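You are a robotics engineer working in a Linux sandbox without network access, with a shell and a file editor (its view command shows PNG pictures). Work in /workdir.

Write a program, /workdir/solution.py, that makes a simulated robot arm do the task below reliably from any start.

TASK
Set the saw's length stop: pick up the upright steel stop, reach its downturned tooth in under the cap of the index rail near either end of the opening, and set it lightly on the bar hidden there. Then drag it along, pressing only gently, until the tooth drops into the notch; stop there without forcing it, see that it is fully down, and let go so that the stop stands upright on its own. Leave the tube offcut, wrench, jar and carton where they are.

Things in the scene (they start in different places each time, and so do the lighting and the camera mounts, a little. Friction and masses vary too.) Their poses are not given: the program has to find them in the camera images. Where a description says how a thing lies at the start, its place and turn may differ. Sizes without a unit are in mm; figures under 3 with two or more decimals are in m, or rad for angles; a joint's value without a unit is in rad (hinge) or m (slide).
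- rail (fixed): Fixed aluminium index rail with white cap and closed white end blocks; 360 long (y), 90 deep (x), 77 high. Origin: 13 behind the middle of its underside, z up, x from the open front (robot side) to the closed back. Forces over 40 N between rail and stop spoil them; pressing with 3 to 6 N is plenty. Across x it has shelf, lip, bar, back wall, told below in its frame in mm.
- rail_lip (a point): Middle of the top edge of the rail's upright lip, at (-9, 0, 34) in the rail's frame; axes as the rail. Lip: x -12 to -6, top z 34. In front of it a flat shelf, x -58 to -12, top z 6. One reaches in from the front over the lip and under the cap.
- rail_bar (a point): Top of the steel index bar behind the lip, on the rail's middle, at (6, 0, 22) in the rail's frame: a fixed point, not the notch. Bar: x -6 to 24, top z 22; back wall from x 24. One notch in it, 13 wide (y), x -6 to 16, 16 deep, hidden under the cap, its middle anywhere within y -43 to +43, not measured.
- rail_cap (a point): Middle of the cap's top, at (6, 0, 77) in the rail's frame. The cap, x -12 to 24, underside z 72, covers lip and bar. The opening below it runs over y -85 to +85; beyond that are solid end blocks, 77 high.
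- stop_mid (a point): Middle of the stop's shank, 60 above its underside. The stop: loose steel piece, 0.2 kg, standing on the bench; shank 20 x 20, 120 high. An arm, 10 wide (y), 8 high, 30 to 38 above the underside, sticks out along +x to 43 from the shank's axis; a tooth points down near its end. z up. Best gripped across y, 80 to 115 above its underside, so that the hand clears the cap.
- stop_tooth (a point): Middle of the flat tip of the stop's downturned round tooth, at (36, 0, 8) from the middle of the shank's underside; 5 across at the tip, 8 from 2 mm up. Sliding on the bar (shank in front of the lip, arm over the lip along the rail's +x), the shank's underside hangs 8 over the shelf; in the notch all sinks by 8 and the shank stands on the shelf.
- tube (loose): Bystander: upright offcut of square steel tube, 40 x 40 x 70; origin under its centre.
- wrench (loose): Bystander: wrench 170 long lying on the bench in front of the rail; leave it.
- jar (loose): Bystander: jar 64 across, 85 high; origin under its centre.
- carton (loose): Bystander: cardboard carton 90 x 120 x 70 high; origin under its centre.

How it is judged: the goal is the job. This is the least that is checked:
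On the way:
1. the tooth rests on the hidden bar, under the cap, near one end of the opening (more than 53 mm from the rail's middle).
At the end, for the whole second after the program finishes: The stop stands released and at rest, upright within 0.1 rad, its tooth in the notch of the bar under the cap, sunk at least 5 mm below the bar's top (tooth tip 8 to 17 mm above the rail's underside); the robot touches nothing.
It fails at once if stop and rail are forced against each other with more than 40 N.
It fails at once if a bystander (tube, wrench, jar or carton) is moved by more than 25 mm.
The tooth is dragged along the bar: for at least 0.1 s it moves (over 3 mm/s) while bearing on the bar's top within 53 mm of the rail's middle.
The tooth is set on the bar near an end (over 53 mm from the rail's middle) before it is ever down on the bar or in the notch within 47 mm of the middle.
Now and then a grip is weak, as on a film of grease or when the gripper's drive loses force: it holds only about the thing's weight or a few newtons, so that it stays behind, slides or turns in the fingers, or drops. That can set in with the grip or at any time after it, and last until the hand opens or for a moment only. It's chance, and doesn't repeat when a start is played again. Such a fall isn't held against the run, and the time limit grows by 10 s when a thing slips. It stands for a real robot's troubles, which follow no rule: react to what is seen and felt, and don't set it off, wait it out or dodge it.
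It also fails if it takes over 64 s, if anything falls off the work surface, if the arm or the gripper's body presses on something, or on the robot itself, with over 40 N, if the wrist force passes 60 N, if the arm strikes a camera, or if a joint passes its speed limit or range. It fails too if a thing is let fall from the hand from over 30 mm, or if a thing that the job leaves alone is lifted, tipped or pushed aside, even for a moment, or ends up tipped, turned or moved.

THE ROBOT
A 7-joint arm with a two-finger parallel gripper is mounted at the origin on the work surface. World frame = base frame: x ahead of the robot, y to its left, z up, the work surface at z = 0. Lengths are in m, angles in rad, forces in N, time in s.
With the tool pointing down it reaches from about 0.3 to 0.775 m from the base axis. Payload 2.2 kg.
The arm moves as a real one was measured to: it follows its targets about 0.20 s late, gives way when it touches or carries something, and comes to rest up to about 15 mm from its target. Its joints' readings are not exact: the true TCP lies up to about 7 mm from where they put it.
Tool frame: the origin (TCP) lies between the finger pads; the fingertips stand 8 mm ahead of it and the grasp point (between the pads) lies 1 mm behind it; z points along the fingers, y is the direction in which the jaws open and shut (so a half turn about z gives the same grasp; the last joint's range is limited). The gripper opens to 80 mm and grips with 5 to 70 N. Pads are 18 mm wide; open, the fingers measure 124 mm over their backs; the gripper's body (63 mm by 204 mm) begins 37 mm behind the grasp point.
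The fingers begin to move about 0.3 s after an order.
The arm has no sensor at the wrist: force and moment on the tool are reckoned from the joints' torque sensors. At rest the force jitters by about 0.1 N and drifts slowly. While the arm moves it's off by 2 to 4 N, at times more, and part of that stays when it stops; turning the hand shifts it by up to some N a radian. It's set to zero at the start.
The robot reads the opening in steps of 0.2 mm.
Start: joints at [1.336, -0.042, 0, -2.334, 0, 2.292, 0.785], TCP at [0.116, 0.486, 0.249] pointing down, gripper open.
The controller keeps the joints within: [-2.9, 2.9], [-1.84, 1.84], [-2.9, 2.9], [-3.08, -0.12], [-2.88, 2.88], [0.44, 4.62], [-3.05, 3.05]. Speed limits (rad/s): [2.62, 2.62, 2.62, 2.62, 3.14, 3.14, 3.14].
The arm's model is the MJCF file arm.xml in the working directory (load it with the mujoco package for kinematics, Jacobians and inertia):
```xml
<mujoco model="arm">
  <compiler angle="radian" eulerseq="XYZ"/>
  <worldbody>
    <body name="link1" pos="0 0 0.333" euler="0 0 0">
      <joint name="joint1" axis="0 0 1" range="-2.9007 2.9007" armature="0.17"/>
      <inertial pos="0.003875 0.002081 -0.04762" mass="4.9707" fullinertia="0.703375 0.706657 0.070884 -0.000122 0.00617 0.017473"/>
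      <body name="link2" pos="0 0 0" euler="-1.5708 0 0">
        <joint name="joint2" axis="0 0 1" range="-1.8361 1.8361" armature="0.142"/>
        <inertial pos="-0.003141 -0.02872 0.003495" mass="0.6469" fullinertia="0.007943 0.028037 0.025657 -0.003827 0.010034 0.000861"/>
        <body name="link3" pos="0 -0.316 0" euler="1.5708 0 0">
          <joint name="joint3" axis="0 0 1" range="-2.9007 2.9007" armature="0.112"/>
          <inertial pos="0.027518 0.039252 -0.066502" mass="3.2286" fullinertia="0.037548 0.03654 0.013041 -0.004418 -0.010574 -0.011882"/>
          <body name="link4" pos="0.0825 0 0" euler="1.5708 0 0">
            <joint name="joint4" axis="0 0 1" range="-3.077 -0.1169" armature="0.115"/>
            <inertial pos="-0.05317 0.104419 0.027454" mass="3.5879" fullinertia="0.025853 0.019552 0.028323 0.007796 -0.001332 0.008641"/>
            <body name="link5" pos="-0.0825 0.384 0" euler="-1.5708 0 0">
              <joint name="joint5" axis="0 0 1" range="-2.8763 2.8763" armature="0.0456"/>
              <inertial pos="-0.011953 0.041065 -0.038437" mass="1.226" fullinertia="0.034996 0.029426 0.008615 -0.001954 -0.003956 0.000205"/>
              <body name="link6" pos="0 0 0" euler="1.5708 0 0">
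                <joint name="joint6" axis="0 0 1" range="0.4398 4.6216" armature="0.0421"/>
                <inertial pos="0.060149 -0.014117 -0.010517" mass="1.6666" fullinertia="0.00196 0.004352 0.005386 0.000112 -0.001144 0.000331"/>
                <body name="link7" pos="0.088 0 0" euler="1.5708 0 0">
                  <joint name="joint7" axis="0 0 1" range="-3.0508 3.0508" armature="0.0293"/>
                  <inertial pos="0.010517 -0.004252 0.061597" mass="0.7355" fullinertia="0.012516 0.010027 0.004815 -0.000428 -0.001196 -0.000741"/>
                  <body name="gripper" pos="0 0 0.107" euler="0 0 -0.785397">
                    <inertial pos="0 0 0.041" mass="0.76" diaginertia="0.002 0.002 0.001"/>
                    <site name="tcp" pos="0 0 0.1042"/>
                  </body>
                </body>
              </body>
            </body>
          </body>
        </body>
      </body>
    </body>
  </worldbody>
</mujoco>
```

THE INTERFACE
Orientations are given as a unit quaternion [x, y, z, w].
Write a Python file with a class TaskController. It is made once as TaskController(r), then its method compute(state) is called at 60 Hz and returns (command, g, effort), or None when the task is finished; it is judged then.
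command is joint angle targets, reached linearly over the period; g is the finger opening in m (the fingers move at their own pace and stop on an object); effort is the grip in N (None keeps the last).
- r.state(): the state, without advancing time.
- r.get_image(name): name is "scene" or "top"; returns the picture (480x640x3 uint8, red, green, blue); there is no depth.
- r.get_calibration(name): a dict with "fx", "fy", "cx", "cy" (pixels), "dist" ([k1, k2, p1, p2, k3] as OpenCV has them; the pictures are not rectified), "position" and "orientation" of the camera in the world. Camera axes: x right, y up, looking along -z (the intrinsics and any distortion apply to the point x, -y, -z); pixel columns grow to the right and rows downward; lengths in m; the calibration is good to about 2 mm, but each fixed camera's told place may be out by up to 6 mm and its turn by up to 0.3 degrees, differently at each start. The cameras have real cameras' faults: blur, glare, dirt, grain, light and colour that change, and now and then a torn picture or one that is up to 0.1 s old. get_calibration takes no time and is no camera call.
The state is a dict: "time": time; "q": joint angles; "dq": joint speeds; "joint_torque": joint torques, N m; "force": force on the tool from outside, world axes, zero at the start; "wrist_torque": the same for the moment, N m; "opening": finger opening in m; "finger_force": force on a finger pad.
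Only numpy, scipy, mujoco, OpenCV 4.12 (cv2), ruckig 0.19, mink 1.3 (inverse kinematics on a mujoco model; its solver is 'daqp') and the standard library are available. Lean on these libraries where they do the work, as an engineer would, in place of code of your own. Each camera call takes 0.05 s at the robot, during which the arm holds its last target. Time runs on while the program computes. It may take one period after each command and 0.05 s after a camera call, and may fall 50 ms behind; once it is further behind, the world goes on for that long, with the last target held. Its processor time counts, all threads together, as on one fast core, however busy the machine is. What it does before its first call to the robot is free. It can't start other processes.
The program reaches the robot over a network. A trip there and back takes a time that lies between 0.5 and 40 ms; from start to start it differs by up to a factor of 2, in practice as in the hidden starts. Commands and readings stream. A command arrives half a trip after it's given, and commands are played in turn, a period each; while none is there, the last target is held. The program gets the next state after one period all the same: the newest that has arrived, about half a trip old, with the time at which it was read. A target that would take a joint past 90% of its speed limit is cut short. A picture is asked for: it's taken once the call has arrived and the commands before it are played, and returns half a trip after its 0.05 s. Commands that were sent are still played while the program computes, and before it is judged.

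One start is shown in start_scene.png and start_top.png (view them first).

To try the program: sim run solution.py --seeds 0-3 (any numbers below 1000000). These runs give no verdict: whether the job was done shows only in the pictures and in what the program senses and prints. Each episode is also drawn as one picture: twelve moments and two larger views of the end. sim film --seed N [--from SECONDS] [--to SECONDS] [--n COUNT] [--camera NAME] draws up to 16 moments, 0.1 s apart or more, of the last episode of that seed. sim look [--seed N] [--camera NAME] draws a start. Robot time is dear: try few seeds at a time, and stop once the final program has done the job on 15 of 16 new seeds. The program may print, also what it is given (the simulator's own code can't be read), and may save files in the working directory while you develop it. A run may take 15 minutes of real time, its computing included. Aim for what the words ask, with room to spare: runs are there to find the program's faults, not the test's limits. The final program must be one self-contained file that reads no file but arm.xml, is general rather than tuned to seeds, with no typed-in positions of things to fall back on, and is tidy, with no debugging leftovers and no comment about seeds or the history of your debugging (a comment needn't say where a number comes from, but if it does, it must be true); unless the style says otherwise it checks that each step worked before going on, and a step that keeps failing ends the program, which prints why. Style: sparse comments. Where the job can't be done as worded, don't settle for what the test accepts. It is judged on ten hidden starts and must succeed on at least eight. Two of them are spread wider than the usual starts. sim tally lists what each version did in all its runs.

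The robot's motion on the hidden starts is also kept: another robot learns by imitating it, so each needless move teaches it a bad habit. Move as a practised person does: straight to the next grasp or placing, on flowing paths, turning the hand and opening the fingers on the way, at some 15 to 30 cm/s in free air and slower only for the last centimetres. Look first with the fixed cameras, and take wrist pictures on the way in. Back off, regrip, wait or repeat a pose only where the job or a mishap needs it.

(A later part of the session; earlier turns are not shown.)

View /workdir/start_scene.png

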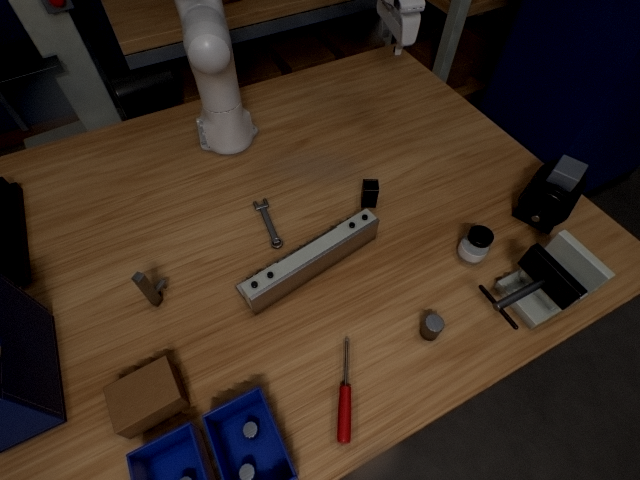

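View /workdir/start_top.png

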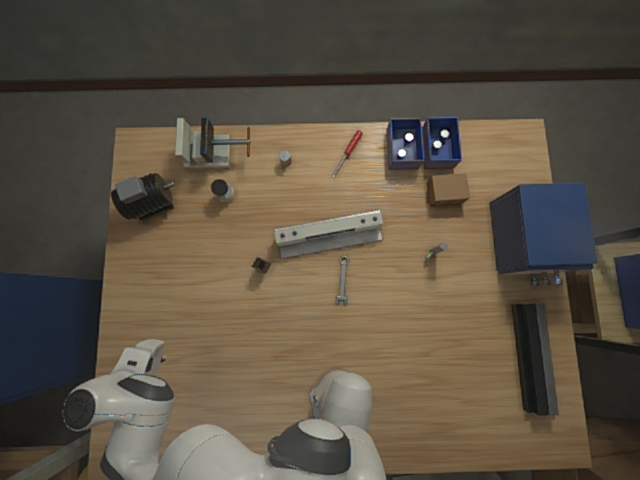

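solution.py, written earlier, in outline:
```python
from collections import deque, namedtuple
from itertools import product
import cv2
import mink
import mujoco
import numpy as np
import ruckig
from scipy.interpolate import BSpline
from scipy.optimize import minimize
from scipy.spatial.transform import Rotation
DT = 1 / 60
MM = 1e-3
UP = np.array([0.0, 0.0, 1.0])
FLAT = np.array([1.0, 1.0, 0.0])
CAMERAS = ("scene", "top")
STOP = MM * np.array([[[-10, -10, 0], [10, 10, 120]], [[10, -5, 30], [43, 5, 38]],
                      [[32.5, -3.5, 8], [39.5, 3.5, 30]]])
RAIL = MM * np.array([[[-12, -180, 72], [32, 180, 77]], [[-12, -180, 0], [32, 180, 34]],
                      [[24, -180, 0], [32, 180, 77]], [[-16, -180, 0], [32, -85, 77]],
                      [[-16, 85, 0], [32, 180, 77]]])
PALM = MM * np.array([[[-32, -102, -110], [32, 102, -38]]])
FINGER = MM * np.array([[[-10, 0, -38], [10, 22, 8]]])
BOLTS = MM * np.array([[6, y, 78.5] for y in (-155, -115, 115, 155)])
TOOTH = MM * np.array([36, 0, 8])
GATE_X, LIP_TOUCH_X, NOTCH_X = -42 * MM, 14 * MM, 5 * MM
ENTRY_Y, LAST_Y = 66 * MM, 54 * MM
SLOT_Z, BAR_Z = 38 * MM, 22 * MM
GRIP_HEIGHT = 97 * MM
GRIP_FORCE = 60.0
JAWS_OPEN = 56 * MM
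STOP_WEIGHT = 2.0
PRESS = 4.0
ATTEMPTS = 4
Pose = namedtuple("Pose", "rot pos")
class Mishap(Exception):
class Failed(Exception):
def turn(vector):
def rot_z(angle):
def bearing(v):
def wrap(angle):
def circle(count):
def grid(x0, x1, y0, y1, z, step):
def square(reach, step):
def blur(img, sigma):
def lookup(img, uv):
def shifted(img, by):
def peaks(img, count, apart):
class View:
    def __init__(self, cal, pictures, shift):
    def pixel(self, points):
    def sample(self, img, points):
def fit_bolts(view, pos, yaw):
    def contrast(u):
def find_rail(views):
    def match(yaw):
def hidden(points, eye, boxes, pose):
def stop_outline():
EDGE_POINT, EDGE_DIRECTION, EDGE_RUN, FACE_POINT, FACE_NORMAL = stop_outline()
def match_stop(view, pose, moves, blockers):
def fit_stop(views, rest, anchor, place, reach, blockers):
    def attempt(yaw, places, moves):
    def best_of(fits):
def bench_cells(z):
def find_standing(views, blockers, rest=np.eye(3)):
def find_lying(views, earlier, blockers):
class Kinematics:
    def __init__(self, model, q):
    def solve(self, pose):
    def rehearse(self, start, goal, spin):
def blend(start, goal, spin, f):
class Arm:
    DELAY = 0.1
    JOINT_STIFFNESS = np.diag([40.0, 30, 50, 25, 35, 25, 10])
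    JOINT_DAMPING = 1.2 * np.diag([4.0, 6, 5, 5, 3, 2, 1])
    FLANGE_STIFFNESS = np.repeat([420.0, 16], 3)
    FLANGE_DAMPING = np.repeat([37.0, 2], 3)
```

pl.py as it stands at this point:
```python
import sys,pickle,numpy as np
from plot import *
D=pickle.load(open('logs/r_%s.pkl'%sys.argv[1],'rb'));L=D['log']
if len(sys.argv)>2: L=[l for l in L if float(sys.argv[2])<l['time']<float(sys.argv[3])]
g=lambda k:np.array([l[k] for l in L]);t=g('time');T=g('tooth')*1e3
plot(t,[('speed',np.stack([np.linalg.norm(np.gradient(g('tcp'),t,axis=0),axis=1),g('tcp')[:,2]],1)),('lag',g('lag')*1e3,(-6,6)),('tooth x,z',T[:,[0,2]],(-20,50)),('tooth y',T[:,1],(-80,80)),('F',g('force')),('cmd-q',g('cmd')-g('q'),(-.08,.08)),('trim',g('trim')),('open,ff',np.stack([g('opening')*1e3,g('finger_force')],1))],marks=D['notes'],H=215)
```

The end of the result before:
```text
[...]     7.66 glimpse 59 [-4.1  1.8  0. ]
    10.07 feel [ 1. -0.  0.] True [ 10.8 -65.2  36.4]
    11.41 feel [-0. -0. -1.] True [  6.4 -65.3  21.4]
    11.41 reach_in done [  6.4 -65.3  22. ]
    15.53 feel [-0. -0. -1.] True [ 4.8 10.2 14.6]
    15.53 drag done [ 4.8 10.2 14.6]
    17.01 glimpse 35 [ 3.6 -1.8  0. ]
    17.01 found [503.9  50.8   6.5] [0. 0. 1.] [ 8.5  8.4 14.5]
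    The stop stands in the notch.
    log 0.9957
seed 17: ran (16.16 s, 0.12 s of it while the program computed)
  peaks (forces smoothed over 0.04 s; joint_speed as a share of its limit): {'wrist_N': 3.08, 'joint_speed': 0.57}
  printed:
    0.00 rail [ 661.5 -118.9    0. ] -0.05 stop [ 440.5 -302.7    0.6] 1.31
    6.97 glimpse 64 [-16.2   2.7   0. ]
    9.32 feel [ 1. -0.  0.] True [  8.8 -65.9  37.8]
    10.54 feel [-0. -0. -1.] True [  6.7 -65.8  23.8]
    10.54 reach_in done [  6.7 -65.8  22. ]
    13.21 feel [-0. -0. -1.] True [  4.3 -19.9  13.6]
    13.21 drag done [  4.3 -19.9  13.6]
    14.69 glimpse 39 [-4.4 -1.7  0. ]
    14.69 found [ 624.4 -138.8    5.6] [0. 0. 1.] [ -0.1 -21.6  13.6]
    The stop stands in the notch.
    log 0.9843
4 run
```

```bash
cd /workdir; cat > gl.py <<'E'
import sys,pickle,glob,os
from solution import *
rows=[]
for k in sys.argv[1:]:
  D=pickle.load(open('logs/r_%s.pkl'%k,'rb'));rail=Pose(*D['rail'])
  for n,pose,(sc,pos),tcp,op in D['looks']:
    ims=[p[2] for p in D['pics'][n-3:n]];v=View(D['cal']['scene'],ims,D['shifts'][0]);im=np.median(ims,0);rot=pose[0]
    c=v.pixel(pos+[0,0,.075]).round().astype(int);h=40;cr=cv2.getRectSubPix(im.astype(np.uint8),(80,80),(c[0]-.5,c[1]-.5))[...,::-1].astype(np.float32);cr=cv2.resize((cr*220/np.percentile(cr,97)).clip(0,255).astype(np.uint8),(300,300),interpolation=cv2.INTER_CUBIC)
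    Q=EDGE_POINT@rot.T+pos;ok=~hidden(Q,v.eye,STOP,Pose(rot,pos))&~hidden(Q,v.eye,RAIL,rail)&~hidden(Q,v.eye,PALM,Pose(tcp[0],tcp[1]+pos-pose[1]))
    for u in (v.pixel(Q[ok])-c+h+.5)*3.75: cv2.circle(cr,(int(u[0]),int(u[1])),0,(0,255,0))
    cv2.putText(cr,'%s %.1f s=%d'%(k,D['pics'][n-1][0],sc),(2,14),0,.5,(0,255,255));rows.append(cr)
while len(rows)%6: rows.append(rows[0]*0)
cv2.imwrite('s.png',np.vstack([np.hstack(rows[i:i+6]) for i in range(0,len(rows),6)]))
E
python3 gl.py 0.9902 0.9733 0.9957 0.9843; python3 pl.py 0.9843 4 15; python3 - <<'E'
import pickle,cv2,numpy as np
D=pickle.load(open('/workdir/logs/r_0.9902.pkl','rb'))
p=[x for x in D['pics'] if 20<x[0]<22]
cv2.imwrite('/workdir/m2.png',np.hstack([p[0][2],p[1][2]])[...,::-1])
E
```

View /workdir/s.png

View /workdir/m2.png

View /workdir/m.png

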